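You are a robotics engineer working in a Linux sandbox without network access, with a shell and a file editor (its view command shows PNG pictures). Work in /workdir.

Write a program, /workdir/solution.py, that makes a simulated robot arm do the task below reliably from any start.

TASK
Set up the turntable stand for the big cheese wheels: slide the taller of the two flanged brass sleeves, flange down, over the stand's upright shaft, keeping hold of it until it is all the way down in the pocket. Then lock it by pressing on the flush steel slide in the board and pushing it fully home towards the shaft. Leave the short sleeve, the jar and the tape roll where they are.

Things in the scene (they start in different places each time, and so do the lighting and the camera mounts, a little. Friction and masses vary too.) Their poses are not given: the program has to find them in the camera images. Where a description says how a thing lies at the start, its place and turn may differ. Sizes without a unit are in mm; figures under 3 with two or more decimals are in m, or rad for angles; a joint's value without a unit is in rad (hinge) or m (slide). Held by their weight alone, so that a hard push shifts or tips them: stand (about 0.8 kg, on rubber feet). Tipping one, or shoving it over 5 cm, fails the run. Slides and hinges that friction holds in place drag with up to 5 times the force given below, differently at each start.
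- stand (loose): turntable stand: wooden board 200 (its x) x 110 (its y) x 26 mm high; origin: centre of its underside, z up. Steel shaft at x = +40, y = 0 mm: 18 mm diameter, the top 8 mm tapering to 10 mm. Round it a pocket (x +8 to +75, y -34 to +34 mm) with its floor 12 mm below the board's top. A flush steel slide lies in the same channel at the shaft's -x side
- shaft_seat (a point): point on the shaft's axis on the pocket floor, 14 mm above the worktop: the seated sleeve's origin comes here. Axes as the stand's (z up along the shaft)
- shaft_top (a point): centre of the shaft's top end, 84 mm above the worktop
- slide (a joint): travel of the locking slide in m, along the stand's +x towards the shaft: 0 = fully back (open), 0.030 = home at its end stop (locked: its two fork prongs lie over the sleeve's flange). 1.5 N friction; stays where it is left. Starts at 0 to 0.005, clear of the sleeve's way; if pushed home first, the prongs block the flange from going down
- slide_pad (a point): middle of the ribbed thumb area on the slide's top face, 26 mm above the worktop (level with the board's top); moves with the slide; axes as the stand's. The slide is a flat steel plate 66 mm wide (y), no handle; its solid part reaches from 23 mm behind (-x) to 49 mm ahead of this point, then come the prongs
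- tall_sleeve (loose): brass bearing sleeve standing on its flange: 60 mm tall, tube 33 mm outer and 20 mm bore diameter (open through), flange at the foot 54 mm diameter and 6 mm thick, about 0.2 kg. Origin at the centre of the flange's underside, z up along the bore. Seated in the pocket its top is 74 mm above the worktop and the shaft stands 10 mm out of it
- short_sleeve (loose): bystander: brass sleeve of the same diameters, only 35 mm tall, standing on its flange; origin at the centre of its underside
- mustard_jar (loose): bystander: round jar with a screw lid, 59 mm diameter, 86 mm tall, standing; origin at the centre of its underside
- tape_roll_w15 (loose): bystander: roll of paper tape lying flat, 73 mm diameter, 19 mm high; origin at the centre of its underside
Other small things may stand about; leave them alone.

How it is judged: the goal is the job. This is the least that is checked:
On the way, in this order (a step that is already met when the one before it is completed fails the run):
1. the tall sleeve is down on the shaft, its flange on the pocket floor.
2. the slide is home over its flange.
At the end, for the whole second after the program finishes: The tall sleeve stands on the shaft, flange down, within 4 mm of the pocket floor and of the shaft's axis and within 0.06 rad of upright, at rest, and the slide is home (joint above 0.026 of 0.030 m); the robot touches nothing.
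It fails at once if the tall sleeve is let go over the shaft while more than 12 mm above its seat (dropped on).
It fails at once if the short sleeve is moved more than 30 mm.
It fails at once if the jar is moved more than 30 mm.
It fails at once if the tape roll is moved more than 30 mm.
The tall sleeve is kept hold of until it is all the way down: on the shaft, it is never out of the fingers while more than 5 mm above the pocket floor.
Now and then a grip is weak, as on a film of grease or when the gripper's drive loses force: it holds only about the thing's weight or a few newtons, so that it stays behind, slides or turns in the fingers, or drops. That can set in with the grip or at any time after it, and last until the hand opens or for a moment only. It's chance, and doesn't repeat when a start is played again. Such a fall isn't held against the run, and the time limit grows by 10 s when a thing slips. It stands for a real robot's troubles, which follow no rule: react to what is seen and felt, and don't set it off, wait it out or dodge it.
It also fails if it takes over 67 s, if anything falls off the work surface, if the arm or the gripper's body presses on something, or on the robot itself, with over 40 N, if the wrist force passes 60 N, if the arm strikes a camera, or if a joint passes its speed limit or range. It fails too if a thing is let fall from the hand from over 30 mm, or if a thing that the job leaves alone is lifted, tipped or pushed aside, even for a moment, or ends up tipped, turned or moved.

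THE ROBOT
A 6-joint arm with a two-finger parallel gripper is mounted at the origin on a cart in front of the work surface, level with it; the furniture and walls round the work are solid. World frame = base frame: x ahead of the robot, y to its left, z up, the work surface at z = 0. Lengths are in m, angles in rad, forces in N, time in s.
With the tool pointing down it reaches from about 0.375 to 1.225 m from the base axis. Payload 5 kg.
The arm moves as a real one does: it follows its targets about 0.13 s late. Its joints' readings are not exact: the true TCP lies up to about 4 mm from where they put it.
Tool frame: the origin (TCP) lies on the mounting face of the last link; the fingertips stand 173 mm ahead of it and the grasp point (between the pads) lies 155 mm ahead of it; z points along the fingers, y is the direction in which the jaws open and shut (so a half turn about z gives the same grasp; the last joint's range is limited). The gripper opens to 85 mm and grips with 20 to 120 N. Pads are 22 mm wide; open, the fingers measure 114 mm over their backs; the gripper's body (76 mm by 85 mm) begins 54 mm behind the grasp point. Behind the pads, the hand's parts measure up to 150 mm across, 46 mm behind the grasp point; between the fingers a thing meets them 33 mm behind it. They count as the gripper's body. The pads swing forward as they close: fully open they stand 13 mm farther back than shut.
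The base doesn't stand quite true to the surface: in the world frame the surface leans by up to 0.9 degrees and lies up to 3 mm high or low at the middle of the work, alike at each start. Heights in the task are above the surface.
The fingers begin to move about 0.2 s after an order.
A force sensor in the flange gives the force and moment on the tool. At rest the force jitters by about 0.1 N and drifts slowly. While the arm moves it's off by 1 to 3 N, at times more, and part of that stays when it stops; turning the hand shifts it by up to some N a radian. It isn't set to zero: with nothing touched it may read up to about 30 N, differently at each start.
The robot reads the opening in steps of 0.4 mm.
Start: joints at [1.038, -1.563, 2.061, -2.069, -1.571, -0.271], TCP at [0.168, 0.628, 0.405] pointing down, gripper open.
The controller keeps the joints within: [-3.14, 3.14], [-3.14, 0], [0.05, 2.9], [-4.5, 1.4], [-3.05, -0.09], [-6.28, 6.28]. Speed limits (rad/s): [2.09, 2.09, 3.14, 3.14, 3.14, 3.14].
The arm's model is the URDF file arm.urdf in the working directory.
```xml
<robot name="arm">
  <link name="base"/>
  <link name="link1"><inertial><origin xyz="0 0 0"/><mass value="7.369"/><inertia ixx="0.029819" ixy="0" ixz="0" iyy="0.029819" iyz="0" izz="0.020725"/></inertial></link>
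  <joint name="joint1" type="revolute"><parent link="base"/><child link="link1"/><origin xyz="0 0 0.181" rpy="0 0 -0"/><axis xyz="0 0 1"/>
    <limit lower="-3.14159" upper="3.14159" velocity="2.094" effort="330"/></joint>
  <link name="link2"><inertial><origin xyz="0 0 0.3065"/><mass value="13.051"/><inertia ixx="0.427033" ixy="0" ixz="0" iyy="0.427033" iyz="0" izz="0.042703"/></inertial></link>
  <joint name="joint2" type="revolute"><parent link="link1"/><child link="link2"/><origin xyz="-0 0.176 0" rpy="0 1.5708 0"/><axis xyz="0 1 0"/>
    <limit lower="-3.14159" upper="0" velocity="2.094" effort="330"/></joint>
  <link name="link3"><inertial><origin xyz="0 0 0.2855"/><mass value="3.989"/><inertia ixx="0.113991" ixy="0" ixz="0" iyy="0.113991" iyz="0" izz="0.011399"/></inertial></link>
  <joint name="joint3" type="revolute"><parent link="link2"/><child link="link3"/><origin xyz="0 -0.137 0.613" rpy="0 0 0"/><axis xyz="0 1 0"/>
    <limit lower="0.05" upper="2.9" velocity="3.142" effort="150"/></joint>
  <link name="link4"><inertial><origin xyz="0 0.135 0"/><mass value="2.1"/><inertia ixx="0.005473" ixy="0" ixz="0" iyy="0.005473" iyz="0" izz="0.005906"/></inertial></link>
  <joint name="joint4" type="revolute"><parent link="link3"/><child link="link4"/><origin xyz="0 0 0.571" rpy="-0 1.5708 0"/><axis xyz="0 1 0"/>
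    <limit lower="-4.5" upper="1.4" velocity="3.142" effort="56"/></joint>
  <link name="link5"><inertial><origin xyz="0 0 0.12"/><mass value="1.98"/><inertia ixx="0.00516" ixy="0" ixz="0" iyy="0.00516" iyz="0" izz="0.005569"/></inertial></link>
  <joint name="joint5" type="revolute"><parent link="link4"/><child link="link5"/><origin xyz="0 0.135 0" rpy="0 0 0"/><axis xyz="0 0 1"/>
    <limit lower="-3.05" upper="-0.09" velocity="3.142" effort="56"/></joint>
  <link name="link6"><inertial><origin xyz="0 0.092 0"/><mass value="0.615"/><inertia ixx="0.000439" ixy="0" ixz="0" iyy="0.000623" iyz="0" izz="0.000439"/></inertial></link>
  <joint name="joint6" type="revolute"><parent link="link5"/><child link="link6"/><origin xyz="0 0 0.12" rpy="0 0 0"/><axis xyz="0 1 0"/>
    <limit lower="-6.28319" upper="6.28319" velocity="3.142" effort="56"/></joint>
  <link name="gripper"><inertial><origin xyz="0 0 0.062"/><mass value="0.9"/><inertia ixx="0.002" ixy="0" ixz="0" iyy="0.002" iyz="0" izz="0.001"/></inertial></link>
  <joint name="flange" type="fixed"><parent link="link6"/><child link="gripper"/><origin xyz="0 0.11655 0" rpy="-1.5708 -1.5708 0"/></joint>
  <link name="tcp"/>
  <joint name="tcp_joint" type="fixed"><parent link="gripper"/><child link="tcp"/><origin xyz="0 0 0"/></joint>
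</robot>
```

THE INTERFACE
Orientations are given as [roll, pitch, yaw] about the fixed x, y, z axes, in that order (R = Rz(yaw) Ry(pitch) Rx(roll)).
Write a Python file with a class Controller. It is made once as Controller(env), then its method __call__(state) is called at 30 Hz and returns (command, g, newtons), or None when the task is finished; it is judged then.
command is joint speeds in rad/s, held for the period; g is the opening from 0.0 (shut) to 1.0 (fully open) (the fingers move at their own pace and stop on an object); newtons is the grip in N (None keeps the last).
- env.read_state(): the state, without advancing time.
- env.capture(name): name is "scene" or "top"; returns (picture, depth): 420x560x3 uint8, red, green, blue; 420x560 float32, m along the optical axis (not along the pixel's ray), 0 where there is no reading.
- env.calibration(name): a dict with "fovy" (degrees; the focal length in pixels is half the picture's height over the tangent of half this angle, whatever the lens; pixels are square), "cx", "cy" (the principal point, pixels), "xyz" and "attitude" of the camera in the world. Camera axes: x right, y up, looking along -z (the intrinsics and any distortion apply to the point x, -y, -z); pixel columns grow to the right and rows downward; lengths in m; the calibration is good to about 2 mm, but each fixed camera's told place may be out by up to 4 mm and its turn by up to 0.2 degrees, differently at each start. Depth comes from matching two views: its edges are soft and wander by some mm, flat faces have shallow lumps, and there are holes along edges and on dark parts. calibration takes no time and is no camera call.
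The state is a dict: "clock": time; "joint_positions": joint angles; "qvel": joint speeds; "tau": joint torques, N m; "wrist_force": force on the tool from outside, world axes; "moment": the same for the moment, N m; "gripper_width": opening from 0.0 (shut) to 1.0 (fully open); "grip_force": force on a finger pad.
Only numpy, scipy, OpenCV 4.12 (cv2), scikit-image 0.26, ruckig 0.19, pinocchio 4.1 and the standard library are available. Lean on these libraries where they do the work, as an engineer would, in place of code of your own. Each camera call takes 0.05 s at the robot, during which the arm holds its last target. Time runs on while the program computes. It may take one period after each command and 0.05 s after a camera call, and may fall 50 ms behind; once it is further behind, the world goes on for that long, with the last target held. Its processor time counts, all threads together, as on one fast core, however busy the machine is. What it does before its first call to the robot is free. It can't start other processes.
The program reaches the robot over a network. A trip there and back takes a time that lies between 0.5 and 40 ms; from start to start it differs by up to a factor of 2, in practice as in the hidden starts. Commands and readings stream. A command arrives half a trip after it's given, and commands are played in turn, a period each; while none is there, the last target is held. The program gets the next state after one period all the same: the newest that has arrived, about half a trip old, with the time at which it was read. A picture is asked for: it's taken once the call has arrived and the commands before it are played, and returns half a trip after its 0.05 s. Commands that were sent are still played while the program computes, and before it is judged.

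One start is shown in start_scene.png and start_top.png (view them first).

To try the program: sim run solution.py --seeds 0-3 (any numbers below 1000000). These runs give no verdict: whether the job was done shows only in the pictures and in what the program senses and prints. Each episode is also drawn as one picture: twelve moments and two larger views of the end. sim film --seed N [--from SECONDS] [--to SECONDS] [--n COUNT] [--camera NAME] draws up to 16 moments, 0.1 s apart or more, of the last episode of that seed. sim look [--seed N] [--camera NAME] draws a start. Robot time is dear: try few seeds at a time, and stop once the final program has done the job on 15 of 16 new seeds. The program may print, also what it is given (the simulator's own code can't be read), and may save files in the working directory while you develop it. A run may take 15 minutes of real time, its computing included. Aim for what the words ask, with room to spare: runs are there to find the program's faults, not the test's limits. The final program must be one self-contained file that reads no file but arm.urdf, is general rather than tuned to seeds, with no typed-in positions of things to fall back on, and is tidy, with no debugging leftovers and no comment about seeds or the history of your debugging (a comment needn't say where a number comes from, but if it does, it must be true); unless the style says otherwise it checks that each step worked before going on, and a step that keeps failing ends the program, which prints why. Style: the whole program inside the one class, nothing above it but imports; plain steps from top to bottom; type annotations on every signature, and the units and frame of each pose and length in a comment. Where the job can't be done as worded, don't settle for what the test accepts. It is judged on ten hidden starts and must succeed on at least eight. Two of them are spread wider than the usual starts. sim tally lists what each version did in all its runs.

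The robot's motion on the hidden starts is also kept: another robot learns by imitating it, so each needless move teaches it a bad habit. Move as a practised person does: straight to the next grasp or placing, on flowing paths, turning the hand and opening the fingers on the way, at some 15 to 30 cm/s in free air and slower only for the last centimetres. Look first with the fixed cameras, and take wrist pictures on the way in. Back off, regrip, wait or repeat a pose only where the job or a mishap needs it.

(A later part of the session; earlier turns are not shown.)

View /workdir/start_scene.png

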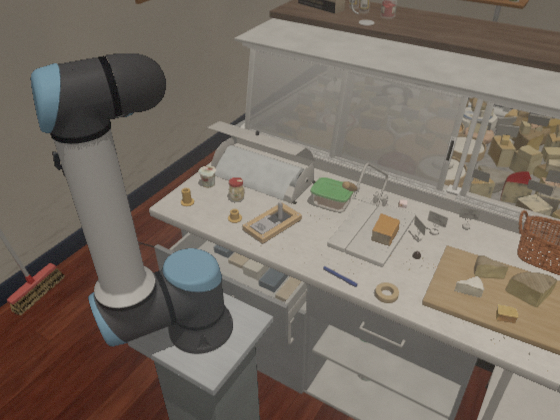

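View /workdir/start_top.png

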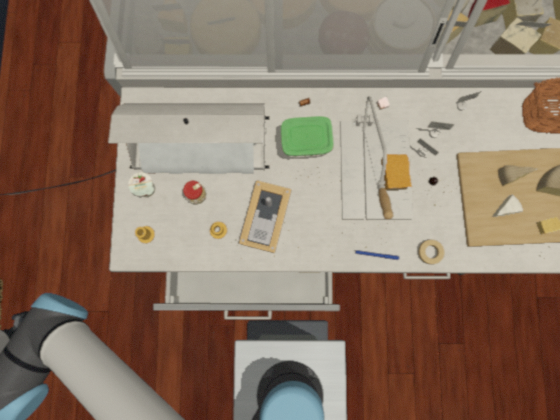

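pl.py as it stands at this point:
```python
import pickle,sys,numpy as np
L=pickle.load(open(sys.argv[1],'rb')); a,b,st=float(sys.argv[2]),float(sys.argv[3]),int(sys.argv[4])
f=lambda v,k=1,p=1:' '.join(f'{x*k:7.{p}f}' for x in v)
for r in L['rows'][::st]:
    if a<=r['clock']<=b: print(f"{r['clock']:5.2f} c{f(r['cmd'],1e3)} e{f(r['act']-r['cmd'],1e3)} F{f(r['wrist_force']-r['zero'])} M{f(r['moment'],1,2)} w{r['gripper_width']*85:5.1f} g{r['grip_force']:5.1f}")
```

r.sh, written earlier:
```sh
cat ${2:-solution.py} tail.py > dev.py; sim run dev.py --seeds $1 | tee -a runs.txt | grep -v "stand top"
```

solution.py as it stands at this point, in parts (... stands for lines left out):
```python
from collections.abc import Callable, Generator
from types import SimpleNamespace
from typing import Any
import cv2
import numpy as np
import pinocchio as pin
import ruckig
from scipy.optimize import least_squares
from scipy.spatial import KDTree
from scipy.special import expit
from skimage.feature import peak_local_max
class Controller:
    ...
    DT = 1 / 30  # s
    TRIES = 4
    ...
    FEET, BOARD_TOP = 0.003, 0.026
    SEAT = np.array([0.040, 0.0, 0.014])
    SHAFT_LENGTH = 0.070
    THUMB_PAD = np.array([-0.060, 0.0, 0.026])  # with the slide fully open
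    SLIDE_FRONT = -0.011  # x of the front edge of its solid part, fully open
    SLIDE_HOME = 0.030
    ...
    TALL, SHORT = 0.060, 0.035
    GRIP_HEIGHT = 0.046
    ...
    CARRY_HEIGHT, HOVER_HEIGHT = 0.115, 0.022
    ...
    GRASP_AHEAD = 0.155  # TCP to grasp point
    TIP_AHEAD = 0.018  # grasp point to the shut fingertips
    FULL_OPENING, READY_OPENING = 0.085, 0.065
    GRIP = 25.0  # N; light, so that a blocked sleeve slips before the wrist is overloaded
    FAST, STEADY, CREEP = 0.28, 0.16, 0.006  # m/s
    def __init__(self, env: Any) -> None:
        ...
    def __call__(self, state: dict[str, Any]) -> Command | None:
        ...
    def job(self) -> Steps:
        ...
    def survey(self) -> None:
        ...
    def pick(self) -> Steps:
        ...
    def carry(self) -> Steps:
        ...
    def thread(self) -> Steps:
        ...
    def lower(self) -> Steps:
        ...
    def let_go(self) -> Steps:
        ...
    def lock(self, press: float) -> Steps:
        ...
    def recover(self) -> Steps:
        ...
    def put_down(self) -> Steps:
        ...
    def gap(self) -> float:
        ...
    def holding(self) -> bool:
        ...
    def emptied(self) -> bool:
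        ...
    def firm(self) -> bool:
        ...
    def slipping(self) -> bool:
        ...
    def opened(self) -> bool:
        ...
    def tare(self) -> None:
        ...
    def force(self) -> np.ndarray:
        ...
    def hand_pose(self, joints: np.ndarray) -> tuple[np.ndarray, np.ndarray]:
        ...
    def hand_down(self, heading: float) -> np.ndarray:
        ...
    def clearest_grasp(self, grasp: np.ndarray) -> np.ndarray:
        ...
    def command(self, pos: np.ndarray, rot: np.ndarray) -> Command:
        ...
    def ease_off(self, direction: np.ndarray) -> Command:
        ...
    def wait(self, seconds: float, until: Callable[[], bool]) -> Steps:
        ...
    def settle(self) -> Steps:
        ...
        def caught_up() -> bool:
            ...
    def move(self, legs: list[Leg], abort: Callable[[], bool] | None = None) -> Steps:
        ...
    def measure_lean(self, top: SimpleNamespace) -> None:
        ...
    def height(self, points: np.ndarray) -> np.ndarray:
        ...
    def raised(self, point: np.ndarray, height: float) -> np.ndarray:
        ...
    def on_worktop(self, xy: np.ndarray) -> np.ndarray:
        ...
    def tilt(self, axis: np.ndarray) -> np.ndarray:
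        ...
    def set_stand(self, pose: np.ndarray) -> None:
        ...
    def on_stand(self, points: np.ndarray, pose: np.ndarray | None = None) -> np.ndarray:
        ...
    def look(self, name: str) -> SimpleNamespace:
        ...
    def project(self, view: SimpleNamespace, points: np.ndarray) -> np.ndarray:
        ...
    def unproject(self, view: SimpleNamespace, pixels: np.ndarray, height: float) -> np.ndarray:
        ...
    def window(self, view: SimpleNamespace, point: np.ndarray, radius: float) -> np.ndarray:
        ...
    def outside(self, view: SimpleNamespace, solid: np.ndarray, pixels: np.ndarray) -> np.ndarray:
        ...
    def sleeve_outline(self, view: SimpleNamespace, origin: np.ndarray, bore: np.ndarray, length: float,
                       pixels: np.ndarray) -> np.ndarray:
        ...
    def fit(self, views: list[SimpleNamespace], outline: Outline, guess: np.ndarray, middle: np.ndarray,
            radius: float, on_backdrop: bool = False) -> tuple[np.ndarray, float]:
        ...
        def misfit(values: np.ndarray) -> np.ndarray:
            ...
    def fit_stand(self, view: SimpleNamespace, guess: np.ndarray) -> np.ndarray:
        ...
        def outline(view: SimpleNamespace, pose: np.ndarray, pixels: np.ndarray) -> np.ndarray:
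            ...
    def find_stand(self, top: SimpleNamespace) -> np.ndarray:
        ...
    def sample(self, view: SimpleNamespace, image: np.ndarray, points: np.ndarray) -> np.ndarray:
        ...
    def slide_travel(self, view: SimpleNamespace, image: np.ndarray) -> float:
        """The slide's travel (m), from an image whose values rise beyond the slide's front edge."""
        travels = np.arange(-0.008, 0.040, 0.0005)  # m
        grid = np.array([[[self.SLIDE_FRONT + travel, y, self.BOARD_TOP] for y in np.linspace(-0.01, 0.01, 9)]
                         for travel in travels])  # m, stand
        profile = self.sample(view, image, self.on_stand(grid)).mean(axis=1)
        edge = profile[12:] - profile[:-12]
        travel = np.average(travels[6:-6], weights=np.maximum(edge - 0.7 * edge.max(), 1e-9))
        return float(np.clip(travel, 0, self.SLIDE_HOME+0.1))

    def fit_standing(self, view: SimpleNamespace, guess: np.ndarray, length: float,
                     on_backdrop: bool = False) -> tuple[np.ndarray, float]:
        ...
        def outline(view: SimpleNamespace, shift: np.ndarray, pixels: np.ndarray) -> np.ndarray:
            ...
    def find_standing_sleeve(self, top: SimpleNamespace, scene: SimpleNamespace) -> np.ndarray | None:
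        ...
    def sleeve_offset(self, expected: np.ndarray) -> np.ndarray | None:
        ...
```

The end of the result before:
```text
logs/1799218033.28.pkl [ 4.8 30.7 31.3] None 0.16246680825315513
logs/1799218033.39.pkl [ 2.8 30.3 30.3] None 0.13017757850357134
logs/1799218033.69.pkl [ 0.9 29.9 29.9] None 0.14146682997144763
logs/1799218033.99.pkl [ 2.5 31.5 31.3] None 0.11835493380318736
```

```bash
cd /workdir; sed -i 's/self.SLIDE_HOME+0.1/self.SLIDE_HOME/' solution.py; sed -i 's/grep -v "stand top"/grep -vE "stand (top|scene)|hover|drawn"/' r.sh; bash r.sh 4-11
```

```text
seed 4: ran (15.98 s, 0.22 s of it while the program computed)
  peaks (forces smoothed over 0.04 s; joint_speed as a share of its limit): {'wrist_N': 40.84, 'joint_speed': 0.39}
  printed:
    cand [ 0.471  0.482 -0.001] [-0.0035  0.0018 -0.    ] [0.048 0.034 0.088 0.168]
    offset [-2.8  3.  -0. ] along -1.0 0.0610920983267343
    lowered True -0.00026301797103416014 9.5
    touch 0.00040000000000006496 12.4 0.004764426547521805
    pushed True 0.02504245171877706 0.025235573452478195 2.2947153145943884 13.8
    seen 0.029299010693736763 [ 5.85505645e-05 -7.32018203e-05  4.18369804e-03]
    /workdir/logs/1799218154.29.pkl
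seed 5: ran (15.6 s, 0.3 s of it while the program computed)
  peaks (forces smoothed over 0.04 s; joint_speed as a share of its limit): {'wrist_N': 33.66, 'joint_speed': 0.36}
  printed:
    cand [ 0.434  0.225 -0.002] [-0.0013  0.0003 -0.    ] [0.049 0.03  0.045 0.142]
    offset [-0.5  1.4 -0. ] along 0.2 0.06417570351776676
    lowered True 9.632574746759603e-06 9.225
    touch 0.0006000000000000183 11.8917 0.0015519649638212534
    pushed True 0.028817892510403304 0.028448035036178744 5.4181875370014065 13.3583
    seen 0.03 [ 0.00072923 -0.00016951  0.00332056]
    /workdir/logs/1799218154.40.pkl
seed 6: ran (15.08 s, 0.25 s of it while the program computed)
  peaks (forces smoothed over 0.04 s; joint_speed as a share of its limit): {'wrist_N': 35.37, 'joint_speed': 0.37}
  printed:
    cand [ 0.468  0.273 -0.002] [-0.0014 -0.0009 -0.    ] [0.046 0.077 0.043 0.143]
    offset [-1.1 -0.5 -0. ] along -1.2 0.05569070354171769
    lowered True 5.322792336295845e-06 8.8
    touch 0.0009999999999999664 11.4 0.0009211665207475849
    pushed True 0.029718582500384377 0.029078833479252414 5.95506638148097 12.9
    seen 0.02887300635713682 [ 3.82141320e-04 -7.58687789e-05  3.32669035e-03]
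    /workdir/logs/1799218154.23.pkl
seed 7: ran (15.69 s, 0.33 s of it while the program computed)
  peaks (forces smoothed over 0.04 s; joint_speed as a share of its limit): {'wrist_N': 39.36, 'joint_speed': 0.38}
  printed:
    cand [ 0.461  0.469 -0.   ] [0.0009 0.0001 0.    ] [0.047 0.033 0.089 0.164]
    offset [-2.4 -0.8 -0. ] along -2.5 0.06602932152435845
    lowered True 0.0006981102046665771 9.225
    touch 0.000600000000000087 11.9917 0.0011312855095040395
    pushed True 0.02895252865737872 0.02886871449049596 2.7141964953989537 13.4583
    seen 0.02953968646814581 [ 9.24538453e-05 -3.82220107e-04  2.95812967e-03]
    /workdir/logs/1799218154.34.pkl
seed 8: ran (15.32 s, 0.12 s of it while the program computed)
  peaks (forces smoothed over 0.04 s; joint_speed as a share of its limit): {'wrist_N': 28.86, 'joint_speed': 0.27}
  printed:
    cand [ 0.451  0.216 -0.001] [-0.0016 -0.0005 -0.    ] [0.045 0.043 0.063 0.171]
    offset [-0.4 -0.9 -0. ] along -0.8 0.06503697225657339
    lowered True 0.0003911941466912955 9.0
    touch 0.0006000000000000427 11.5333 0.0013530784864344498
    pushed True 0.02997724903896381 0.02864692151356555 5.610555365659389 13.1333
    seen 0.03 [ 0.00036952 -0.0001566   0.00185239]
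    /workdir/logs/1799218190.39.pkl
seed 9: ran (17.88 s, 0.12 s of it while the program computed)
  peaks (forces smoothed over 0.04 s; joint_speed as a share of its limit): {'wrist_N': 34.56, 'joint_speed': 0.29}
  printed:
    cand [ 0.521  0.278 -0.001] [0.0004 0.0031 0.    ] [0.043 0.033 0.084 0.13 ]
    recover 4.2583 [0.5206602  0.27099741 0.14294395] 0.0 False
    offset [ 5.7 11.   0.1] along 10.5 0.07167676278049877
    glance [5.67401156e-03 1.09918115e-02 8.01910334e-05]
    offset [-3.  -0.9 -0. ] along -3.0 0.05330748381198662
    lowered True -2.6449207680426245e-05 11.7
    touch 0.0005999999999999699 14.2333 0.004855358554311966
    pushed True 0.026370589535977318 0.025144641445688034 2.4595632558720353 15.7
    seen 0.03 [-9.33186392e-05 -1.14832527e-04  1.64641288e-03]
    /workdir/logs/1799218190.35.pkl
seed 10: ran (15.28 s, 0.22 s of it while the program computed)
  peaks (forces smoothed over 0.04 s; joint_speed as a share of its limit): {'wrist_N': 39.38, 'joint_speed': 0.38}
  printed:
    cand [ 0.402  0.412 -0.001] [-0.0004  0.0019 -0.    ] [0.051 0.033 0.039 0.131]
    offset [-3.3 -0.1 -0. ] along -2.9 0.05454365176644624
    lowered True 0.0008874609879480286 8.95
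    touch 0.000400000000000045 11.7833 0.0039846568321727
    pushed True 0.025668407072317777 0.026015343167827297 2.561071973734803 13.05
    seen 0.02995512173886736 [-4.81966961e-05  1.81774746e-04  1.63154433e-03]
    /workdir/logs/1799218194.33.pkl
seed 11: ran (15.84 s, 0.24 s of it while the program computed)
  peaks (forces smoothed over 0.04 s; joint_speed as a share of its limit): {'wrist_N': 36.8, 'joint_speed': 0.4}
  printed:
    cand [ 0.527  0.193 -0.   ] [-0.0017 -0.0014 -0.    ] [0.043 0.036 0.036 0.134]
    offset [-0.6  2.9 -0. ] along 0.8 0.05330918202839685
    lowered True 0.000454469930928722 9.0917
    touch 0.0006000000000000764 11.9917 0.001991602632743513
    pushed True 0.028462917911702777 0.028008397367256486 2.6446517207019657 13.6583
    seen 0.03 [0.00027107 0.00022281 0.00551159]
    /workdir/logs/1799218198.71.pkl
8 run
```

```bash
cd /workdir; python3 pl.py logs/1799218190.35.pkl 2.9 6.4 1;  python3 pl.py logs/1799218154.29.pkl 13.5 14.2 1; sim film --seed 9 --from 3 --to 6.5 --n 12; sim tally
```

```text
 2.92 c  520.7   279.1    45.4 e   -0.2    -0.1     3.2 F   -2.4    -1.2    -4.5 M   0.05   -0.05   -0.01 w 65.0 g  0.0
 2.96 c  520.7   279.1    45.4 e   -0.2    -0.1     2.0 F   -2.9    -1.8    -4.4 M   0.05   -0.05   -0.02 w 65.0 g  0.0
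 2.99 c  520.7   279.1    45.4 e   -0.2    -0.1     1.2 F   -2.8    -1.7    -4.4 M   0.05   -0.05   -0.01 w 65.0 g  0.0
 3.02 c  520.7   279.1    45.4 e   -0.2    -0.1     0.7 F   -2.7    -1.6    -4.0 M   0.06   -0.05   -0.01 w 65.0 g  0.0
 3.06 c  520.7   279.1    45.4 e   -0.1    -0.0     0.4 F   -2.9    -1.7    -4.1 M   0.06   -0.05   -0.01 w 65.0 g  0.0
 3.09 c  520.7   279.1    45.4 e   -0.1    -0.0     0.2 F   -2.9    -1.8    -4.1 M   0.05   -0.05   -0.01 w 65.0 g  0.0
 3.12 c  520.7   279.1    45.4 e   -0.0    -0.0     0.1 F   -2.9    -1.7    -3.9 M   0.06   -0.05   -0.01 w 65.0 g  0.0
 3.16 c  520.7   279.1    45.4 e   -0.0    -0.0     0.1 F   -2.7    -1.6    -4.0 M   0.05   -0.06   -0.01 w 61.5 g  0.0
 3.19 c  520.7   279.1    45.4 e   -0.0    -0.0     0.0 F   -2.7    -1.5    -4.3 M   0.06   -0.06   -0.01 w 56.9 g  0.0
 3.23 c  520.7   279.1    45.4 e    0.0    -0.0     0.0 F   -2.5    -1.7    -4.2 M   0.06   -0.06   -0.01 w 51.9 g  0.0
 3.26 c  520.7   279.1    45.4 e    0.0    -0.0     0.0 F   -2.7    -1.6    -4.2 M   0.05   -0.05   -0.00 w 47.0 g  0.0
 3.29 c  520.7   279.1    45.4 e    0.0    -0.0     0.0 F   -3.0    -1.8    -3.3 M   0.05    0.15   -0.02 w 42.0 g  0.6
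 3.33 c  520.7   279.1    45.4 e   -0.0     0.0    -0.0 F   -2.8    -1.7    -4.3 M   0.04   -0.07   -0.01 w 37.1 g  0.0
 3.36 c  520.7   279.1    45.4 e   -0.0     0.0    -0.0 F   -8.1    -3.1    12.7 M  -0.33    1.15   -0.06 w 32.5 g 28.1
 3.39 c  520.7   279.1    45.7 e    0.1     0.0    -0.2 F   -2.9    -1.7    -3.0 M   0.10    0.06   -0.00 w 32.5 g 25.7
 3.42 c  520.7   279.1    46.4 e    0.1     0.0    -0.9 F   -2.6    -1.5    -3.2 M   0.10   -0.12   -0.01 w 32.5 g 25.7
 3.46 c  520.6   279.1    47.8 e    0.2     0.0    -2.2 F   -2.3    -1.8    -5.4 M   0.09   -0.21   -0.01 w 32.5 g 25.5
 3.49 c  520.6   279.1    50.0 e    0.0    -0.0    -4.4 F   -2.9    -1.8    -7.5 M   0.06   -0.04   -0.01 w 32.5 g 25.3
 3.52 c  520.6   279.1    53.3 e   -0.1    -0.0    -7.3 F   -2.7    -2.0    -7.6 M   0.07   -0.05   -0.00 w 32.5 g 25.3
 3.56 c  520.5   279.1    57.5 e   -0.1    -0.1   -10.8 F   -2.4    -2.0    -8.4 M   0.06   -0.19   -0.01 w 32.2 g 31.0
 3.59 c  520.4   279.1    62.7 e   -0.1    -0.1   -14.7 F   -2.5    -1.9    -8.6 M   0.07   -0.06   -0.01 w 32.2 g 30.7
 3.62 c  520.3   279.1    68.8 e   -0.1    -0.1   -18.7 F   -2.9    -1.3    -8.1 M   0.06   -0.05   -0.01 w 32.2 g 30.3
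 3.66 c  520.2   279.1    75.6 e   -0.1    -0.1   -22.5 F   -2.7    -1.4    -8.3 M   0.06   -0.06   -0.01 w 32.2 g 29.8
 3.69 c  520.1   279.1    82.7 e   -0.1    -0.1   -25.9 F   -2.9    -2.4    -8.5 M   0.06   -0.05   -0.01 w 32.2 g 28.9
 3.73 c  520.0   279.1    90.0 e   -0.0    -0.1   -28.5 F   -3.7    -2.4    -8.6 M   0.06   -0.06   -0.01 w 31.8 g 27.2
 3.76 c  519.9   279.1    97.3 e    0.1    -0.1   -30.5 F   -3.0    -2.6    -8.6 M   0.06   -0.06   -0.00 w 31.8 g 25.0
 3.79 c  519.8   279.1   104.7 e    0.2    -0.1   -31.8 F   -2.8    -2.7    -7.7 M   0.06   -0.06    0.00 w 31.8 g 25.0
 3.83 c  519.7   278.9   112.0 e    0.3     0.1   -32.6 F   -3.0    -1.8    -7.8 M   0.06   -0.07   -0.00 w 31.8 g 25.0
 3.86 c  519.7   278.4   119.3 e    0.3     0.6   -33.1 F   -2.6    -3.1    -6.1 M   0.07   -0.07    0.00 w 31.1 g 24.7
 3.89 c  519.8   277.6   125.7 e    0.2     1.5   -32.4 F   -3.1    -2.4    -4.2 M   0.07   -0.06    0.00 w 26.9 g  0.0
 3.92 c  519.9   276.3   131.0 e    0.2     2.5   -30.5 F   -3.2    -1.5    -3.8 M   0.09   -0.06   -0.01 w 21.2 g  0.0
 3.96 c  520.1   275.0   135.2 e    0.1     3.7   -27.6 F   -2.7    -1.6    -4.3 M   0.10   -0.05   -0.01 w 15.9 g  0.0
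 3.99 c  520.3   273.6   138.4 e   -0.1     4.6   -24.0 F   -1.9    -0.9    -3.8 M   0.10   -0.06   -0.01 w 10.6 g  0.0
 4.03 c  520.5   272.3   140.7 e   -0.2     5.1   -20.1 F   -3.1    -0.8    -3.2 M   0.10   -0.05   -0.02 w  5.3 g  0.0
 4.06 c  520.6   271.5   142.2 e   -0.2     5.1   -16.1 F   -2.8    -1.9    -3.2 M   0.08   -0.06   -0.01 w  0.7 g  0.0
 4.09 c  520.7   271.0   142.9 e   -0.1     4.5   -12.2 F   -2.8    -2.0    -3.7 M   0.06   -0.06   -0.01 w  0.0 g  0.0
 4.12 c  520.7   271.0   142.9 e    0.0     3.4    -8.4 F   -2.8    -2.3    -3.1 M   0.04   -0.06   -0.01 w  0.0 g  0.0
 4.16 c  520.7   271.0   142.9 e    0.1     2.4    -5.5 F   -2.6    -2.4    -2.6 M   0.02   -0.06   -0.01 w  0.0 g  0.0
 4.19 c  520.7   271.0   142.9 e    0.2     1.6    -3.4 F   -2.7    -1.3    -3.0 M   0.01   -0.07   -0.01 w  0.0 g  0.0
 4.22 c  520.7   271.0   142.9 e    0.2     1.1    -2.1 F   -2.6    -2.0    -3.4 M   0.01   -0.07   -0.01 w  0.0 g  0.0
 4.26 c  520.7   271.0   142.9 e    0.2     0.7    -1.2 F   -2.8    -2.1    -3.7 M   0.03   -0.05   -0.01 w  0.0 g  0.0
 4.29 c  520.7   271.0   142.9 e    0.2     0.4    -0.7 F   -3.0    -1.4    -3.7 M   0.03   -0.06   -0.01 w  0.0 g  0.0
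 4.33 c  520.7   271.0   142.9 e    0.1     0.3    -0.4 F   -3.0    -1.5    -3.6 M   0.04   -0.05   -0.02 w  0.0 g  0.0
 4.36 c  520.7   271.0   142.9 e    0.1     0.2    -0.2 F   -3.0    -1.7    -4.2 M   0.05   -0.05   -0.00 w  0.0 g  0.0
 4.39 c  520.7   271.0   142.9 e    0.1     0.1    -0.1 F   -3.0    -1.8    -4.0 M   0.05   -0.05   -0.01 w  0.0 g  0.0
 4.42 c  520.7   271.0   142.9 e    0.1     0.1    -0.1 F   -3.1    -1.6    -4.0 M   0.04   -0.05   -0.01 w  0.0 g  0.0
 4.46 c  520.7   271.0   142.9 e    0.1     0.0    -0.0 F   -3.1    -1.3    -4.0 M   0.05   -0.06   -0.01 w  0.0 g  0.0
 4.49 c  520.7   271.0   142.9 e    0.0     0.0    -0.0 F   -2.9    -1.6    -4.0 M   0.05   -0.05   -0.01 w  3.5 g  0.0
 4.53 c  520.7   271.0   142.9 e    0.0     0.0    -0.0 F   -3.1    -1.5    -3.9 M   0.05   -0.05   -0.02 w  8.5 g  0.0
 4.56 c  520.7   271.0   142.9 e    0.0     0.0     0.0 F   -3.0    -1.6    -4.0 M   0.05   -0.05   -0.01 w 13.1 g  0.0
 4.59 c  520.7   271.0   142.9 e    0.0     0.0    -0.0 F   -3.1    -1.5    -3.9 M   0.05   -0.06   -0.01 w 18.4 g  0.0
 4.62 c  520.7   271.0   142.9 e    0.0     0.0     0.0 F   -3.0    -1.7    -4.1 M   0.05   -0.05   -0.01 w 23.3 g  0.0
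 4.66 c  520.7   271.0   142.9 e    0.0    -0.0     0.0 F   -3.1    -1.6    -3.8 M   0.05   -0.05   -0.01 w 28.3 g  0.0
 4.69 c  520.7   271.0   142.9 e    0.0    -0.0     0.0 F   -3.0    -1.7    -3.9 M   0.05   -0.05   -0.02 w 33.2 g  0.0
 4.72 c  520.7   271.0   142.9 e    0.0     0.0     0.0 F   -3.1    -1.7    -3.9 M   0.05   -0.05   -0.01 w 38.2 g  0.0
 4.76 c  520.7   271.0   142.9 e    0.0    -0.0     0.0 F   -3.1    -1.8    -3.9 M   0.05   -0.05   -0.01 w 43.1 g  0.0
 4.79 c  520.7   271.0   142.9 e    0.0    -0.0     0.0 F   -2.9    -1.7    -3.9 M   0.05   -0.05   -0.01 w 48.1 g  0.0
 4.88 c  520.7   271.1   142.6 e   -0.0    -0.1     0.4 F   -2.9    -1.9    -4.0 M   0.05   -0.06   -0.01 w 60.1 g  0.0
 4.91 c  520.8   271.3   141.7 e   -0.1    -0.3     1.2 F   -3.0    -1.4    -3.9 M   0.05   -0.05   -0.00 w 64.3 g  0.0
 4.94 c  520.9   271.8   140.1 e   -0.2    -0.7     2.8 F   -3.2    -1.5    -3.8 M   0.05   -0.05   -0.01 w 65.0 g  0.0
 4.97 c  521.1   272.5   137.3 e   -0.4    -1.4     5.4 F   -3.3    -2.0    -3.8 M   0.04   -0.05   -0.01 w 65.0 g  0.0
 5.01 c  521.4   273.6   133.4 e   -0.6    -2.3     8.8 F   -3.2    -2.1    -3.5 M   0.02   -0.04   -0.00 w 65.0 g  0.0
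 5.04 c  521.8   275.0   128.4 e   -0.8    -3.4    12.8 F   -3.0    -2.6    -3.4 M   0.01   -0.05   -0.00 w 65.0 g  0.0
 5.08 c  522.2   276.6   122.6 e   -1.1    -4.6    16.9 F   -3.1    -1.9    -2.5 M   0.00   -0.04   -0.00 w 65.0 g  0.0
 5.11 c  522.7   278.4   116.3 e   -1.3    -5.6    20.6 F   -2.8    -2.2    -2.1 M  -0.00   -0.05   -0.00 w 65.0 g  0.0
 5.14 c  523.2   280.3   109.8 e   -1.4    -6.5    23.8 F   -3.1    -2.4    -2.6 M   0.01   -0.05   -0.00 w 65.0 g  0.0
 5.17 c  523.7   282.1   103.2 e   -1.6    -7.2    26.1 F   -3.3    -2.3    -2.9 M   0.01   -0.05    0.01 w 65.0 g  0.0
 5.21 c  524.2   283.9    96.7 e   -1.7    -7.6    27.6 F   -2.5    -2.5    -2.7 M   0.01   -0.05    0.01 w 65.0 g  0.0
 5.24 c  524.7   285.6    90.3 e   -1.7    -7.7    28.5 F   -2.5    -2.5    -3.4 M   0.03   -0.05    0.01 w 65.0 g  0.0
 5.28 c  525.1   287.1    84.0 e   -1.7    -7.5    28.8 F   -2.7    -3.0    -3.8 M   0.04   -0.05    0.01 w 65.0 g  0.0
 5.31 c  525.5   288.2    77.9 e   -1.6    -7.0    28.8 F   -2.1    -2.8    -5.8 M   0.05   -0.06    0.01 w 65.0 g  0.0
 5.34 c  525.7   289.1    72.0 e   -1.4    -6.2    28.4 F   -2.0    -2.9    -4.3 M   0.06   -0.06    0.01 w 65.0 g  0.0
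 5.38 c  525.9   289.6    66.4 e   -1.2    -5.2    27.7 F   -2.8    -2.1    -4.3 M   0.08   -0.07    0.01 w 65.0 g  0.0
 5.41 c  526.1   289.9    61.1 e   -1.0    -4.1    26.8 F   -1.6    -2.4    -3.4 M   0.08   -0.07    0.02 w 65.0 g  0.0
 5.44 c  526.2   290.0    56.4 e   -0.8    -3.0    25.3 F   -2.6    -1.8    -4.9 M   0.09   -0.07    0.02 w 65.0 g  0.0
 5.47 c  526.2   290.1    52.5 e   -0.6    -2.1    23.4 F   -3.5    -2.3    -4.3 M   0.08   -0.09    0.03 w 65.0 g  0.0
 5.51 c  526.3   290.1    49.5 e   -0.4    -1.4    20.8 F   -3.7    -1.7    -3.7 M   0.08   -0.08    0.02 w 65.0 g  0.0
 5.54 c  526.3   290.1    47.5 e   -0.3    -0.9    17.6 F   -2.3    -2.2    -3.9 M   0.07   -0.07    0.03 w 65.0 g  0.0
 5.58 c  526.3   290.1    46.3 e   -0.3    -0.6    14.1 F   -2.6    -2.3    -4.6 M   0.05   -0.07    0.02 w 65.0 g  0.0
 5.61 c  526.3   290.1    45.7 e   -0.3    -0.4    10.6 F   -2.8    -2.5    -5.2 M   0.05   -0.07    0.02 w 65.0 g  0.0
 5.64 c  526.3   290.1    45.5 e   -0.3    -0.3     7.5 F   -3.0    -2.5    -5.1 M   0.05   -0.07    0.03 w 65.0 g  0.0
 5.67 c  526.3   290.1    45.5 e   -0.3    -0.2     5.1 F   -3.0    -3.1    -5.0 M   0.04   -0.06    0.02 w 65.0 g  0.0
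 5.71 c  526.3   290.1    45.5 e   -0.3    -0.2     3.2 F   -2.8    -3.5    -4.9 M   0.04   -0.07    0.02 w 65.0 g  0.0
 5.74 c  526.3   290.1    45.5 e   -0.2    -0.1     2.0 F   -2.6    -2.9    -4.4 M   0.04   -0.06    0.03 w 65.0 g  0.0
 5.78 c  526.3   290.1    45.5 e   -0.2    -0.1     1.2 F   -2.7    -2.7    -4.4 M   0.03   -0.06    0.03 w 65.0 g  0.0
 5.81 c  526.3   290.1    45.5 e   -0.2    -0.1     0.7 F   -3.1    -2.5    -4.1 M   0.04   -0.07    0.03 w 65.0 g  0.0
 5.84 c  526.3   290.1    45.5 e   -0.1    -0.1     0.4 F   -3.0    -2.5    -4.3 M   0.03   -0.07    0.03 w 65.0 g  0.0
 5.88 c  526.3   290.1    45.5 e   -0.1    -0.0     0.2 F   -3.2    -2.6    -4.5 M   0.04   -0.07    0.03 w 65.0 g  0.0
 5.91 c  526.3   290.1    45.5 e   -0.0    -0.0     0.1 F   -3.4    -2.6    -4.2 M   0.04   -0.07    0.02 w 65.0 g  0.0
 5.94 c  526.3   290.1    45.5 e   -0.0    -0.0     0.1 F   -3.2    -2.4    -4.3 M   0.04   -0.08    0.03 w 61.5 g  0.0
 5.97 c  526.3   290.1    45.5 e   -0.0    -0.0     0.0 F   -3.1    -2.5    -4.2 M   0.04   -0.07    0.02 w 56.9 g  0.0
 6.01 c  526.3   290.1    45.5 e   -0.0    -0.0     0.0 F   -3.1    -2.4    -4.3 M   0.04   -0.08    0.03 w 51.9 g  0.0
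 6.04 c  526.3   290.1    45.5 e    0.0    -0.0     0.0 F   -3.1    -2.5    -4.1 M   0.04   -0.07    0.02 w 47.0 g  0.0
 6.08 c  526.3   290.1    45.5 e    0.0    -0.0     0.0 F   -3.4    -2.4    -4.2 M   0.03   -0.07    0.02 w 42.0 g  0.0
 6.11 c  526.3   290.1    45.5 e   -0.0     0.0     0.0 F   -3.8    -2.2    -4.0 M   0.09    0.00    0.02 w 37.1 g  0.0
 6.14 c  526.3   290.1    45.5 e    0.1     0.0     0.0 F   -2.8    -2.4     0.2 M  -0.03   -0.04    0.02 w 33.9 g 24.7
 6.17 c  526.3   290.1    45.8 e    0.2     0.0    -0.2 F   -4.1    -2.9    -1.3 M  -0.07    0.10    0.02 w 33.9 g 24.7
 6.21 c  526.3   290.1    46.5 e    0.2     0.0    -0.8 F   -3.5    -2.7    -1.8 M  -0.01   -0.04    0.02 w 33.9 g 24.7
 6.24 c  526.3   290.1    47.8 e    0.2     0.0    -2.2 F   -2.7    -2.5    -4.7 M   0.07   -0.24    0.03 w 33.9 g 24.9
 6.28 c  526.3   290.1    50.1 e    0.1    -0.0    -4.4 F   -3.2    -2.6    -7.4 M   0.06   -0.07    0.03 w 33.9 g 25.1
 6.31 c  526.2   290.1    53.3 e   -0.0    -0.0    -7.3 F   -3.4    -2.4    -7.3 M   0.06   -0.07    0.03 w 33.9 g 25.1
 6.34 c  526.2   290.1    57.6 e   -0.1    -0.1   -10.8 F   -3.5    -2.5    -8.2 M   0.06   -0.08    0.03 w 33.9 g 25.1
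 6.38 c  526.1   290.1    62.8 e   -0.1    -0.1   -14.7 F   -2.9    -2.6    -8.5 M   0.06   -0.07    0.02 w 33.9 g 25.2
13.50 c  475.8    -0.0    43.0 e   -2.1     1.0     0.9 F   -2.6     0.8    20.7 M   0.28    0.67   -0.04 w  0.0 g  9.9
13.53 c  476.2    -0.2    43.0 e   -1.6     0.8     0.9 F   -2.3     0.9    20.6 M   0.29    0.65   -0.04 w  0.0 g  9.9
13.57 c  476.5    -0.3    43.0 e   -1.2     0.6     0.9 F   -1.9     1.0    20.7 M   0.31    0.63   -0.04 w  0.0 g 10.0
13.60 c  476.7    -0.4    43.0 e   -0.8     0.4     0.9 F   -2.2     1.1    21.2 M   0.32    0.63   -0.04 w  0.0 g 10.0
13.63 c  476.9    -0.5    43.0 e   -0.4     0.3     0.9 F   -2.1     1.4    21.2 M   0.34    0.63   -0.05 w  0.0 g 10.1
13.67 c  477.1    -0.6    43.0 e   -0.2     0.2     0.9 F   -2.1     1.4    21.7 M   0.35    0.63   -0.04 w  0.0 g 10.1
13.70 c  477.2    -0.7    43.0 e   -0.0     0.1     0.9 F   -2.2     1.5    21.3 M   0.35    0.62   -0.05 w  0.0 g 10.1
13.73 c  477.4    -0.8    43.0 e    0.1     0.0     0.9 F   -2.1     1.2    21.6 M   0.38    0.69   -0.05 w  0.0 g 10.2
13.77 c  477.6    -0.9    43.1 e    0.0     0.1     0.8 F   -8.3     3.4    27.7 M   1.01    2.34   -0.04 w  0.0 g 13.4
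13.80 c  477.6    -0.9    43.1 e    0.1     0.0     0.7 F  -11.4     4.7    32.9 M   1.36    3.33   -0.03 w  0.0 g 15.9
13.83 c  477.6    -0.9    43.3 e    0.2     0.0     0.4 F  -14.5     5.9    37.0 M   1.67    4.23   -0.02 w  0.0 g 18.0
13.87 c  477.6    -0.9    44.1 e    0.2    -0.0    -0.3 F  -16.6     6.3    39.4 M   1.89    4.86   -0.02 w  0.0 g 19.4
13.90 c  477.6    -0.9    45.4 e    0.3    -0.0    -1.7 F  -17.0     6.7    39.0 M   1.91    4.93   -0.01 w  0.0 g 19.1
13.93 c  477.6    -0.9    47.7 e    0.2     0.0    -3.8 F  -13.9     5.8    31.0 M   1.63    4.06   -0.02 w  0.0 g 15.1
13.97 c  477.6    -0.9    50.9 e    0.2     0.0    -6.7 F   -5.7     3.3    11.8 M   0.91    1.77   -0.03 w  0.0 g  5.5
14.00 c  477.5    -0.9    55.0 e    0.1     0.1   -10.2 F   -0.1     0.6     0.4 M   0.09    0.17   -0.05 w  0.0 g  0.0
14.03 c  477.5    -0.9    59.7 e    0.0     0.1   -13.7 F   -0.4     0.2     0.4 M   0.08    0.18   -0.05 w  0.0 g  0.0
14.07 c  477.4    -0.9    64.8 e    0.0     0.1   -16.8 F    0.6     0.6    -0.4 M   0.09    0.17   -0.05 w  0.0 g  0.0
14.10 c  477.3    -0.9    70.2 e    0.0     0.1   -19.3 F    0.3     0.9    -0.4 M   0.08    0.17   -0.05 w  0.0 g  0.0
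14.13 c  477.3    -0.9    75.5 e    0.1     0.0   -21.2 F    0.3     1.1     0.3 M   0.09    0.18   -0.05 w  0.0 g  0.0
14.17 c  477.2    -0.9    80.8 e    0.1     0.0   -22.5 F    0.8     0.0     0.2 M   0.09    0.16   -0.05 w  0.0 g  0.0
14.20 c  477.1    -0.9    86.2 e    0.2     0.0   -23.3 F   -0.3    -0.5     0.8 M   0.09    0.16   -0.05 w  0.0 g  0.0
picture: /workdir/pics/part_0_9.png
version 1, grab.py: 12 runs, on seeds 0-11; peak wrist force 0 N, highest fall 0 mm, largest shift of a thing to be left alone 0 mm
version 2, dev.py: 2 runs, on seeds 0-1; peak wrist force 46 N, highest fall 0 mm, largest shift of a thing to be left alone 0 mm
version 3, dev.py: 4 runs, on seeds 0-3; peak wrist force 36 N, highest fall 0 mm, largest shift of a thing to be left alone 0 mm
version 4, dev.py: 8 runs, on seeds 4-11; peak wrist force 41 N, highest fall 5 mm, largest shift of a thing to be left alone 0 mm
The program as it stands hasn't run.
```

View /workdir/pics/part_0_9.png

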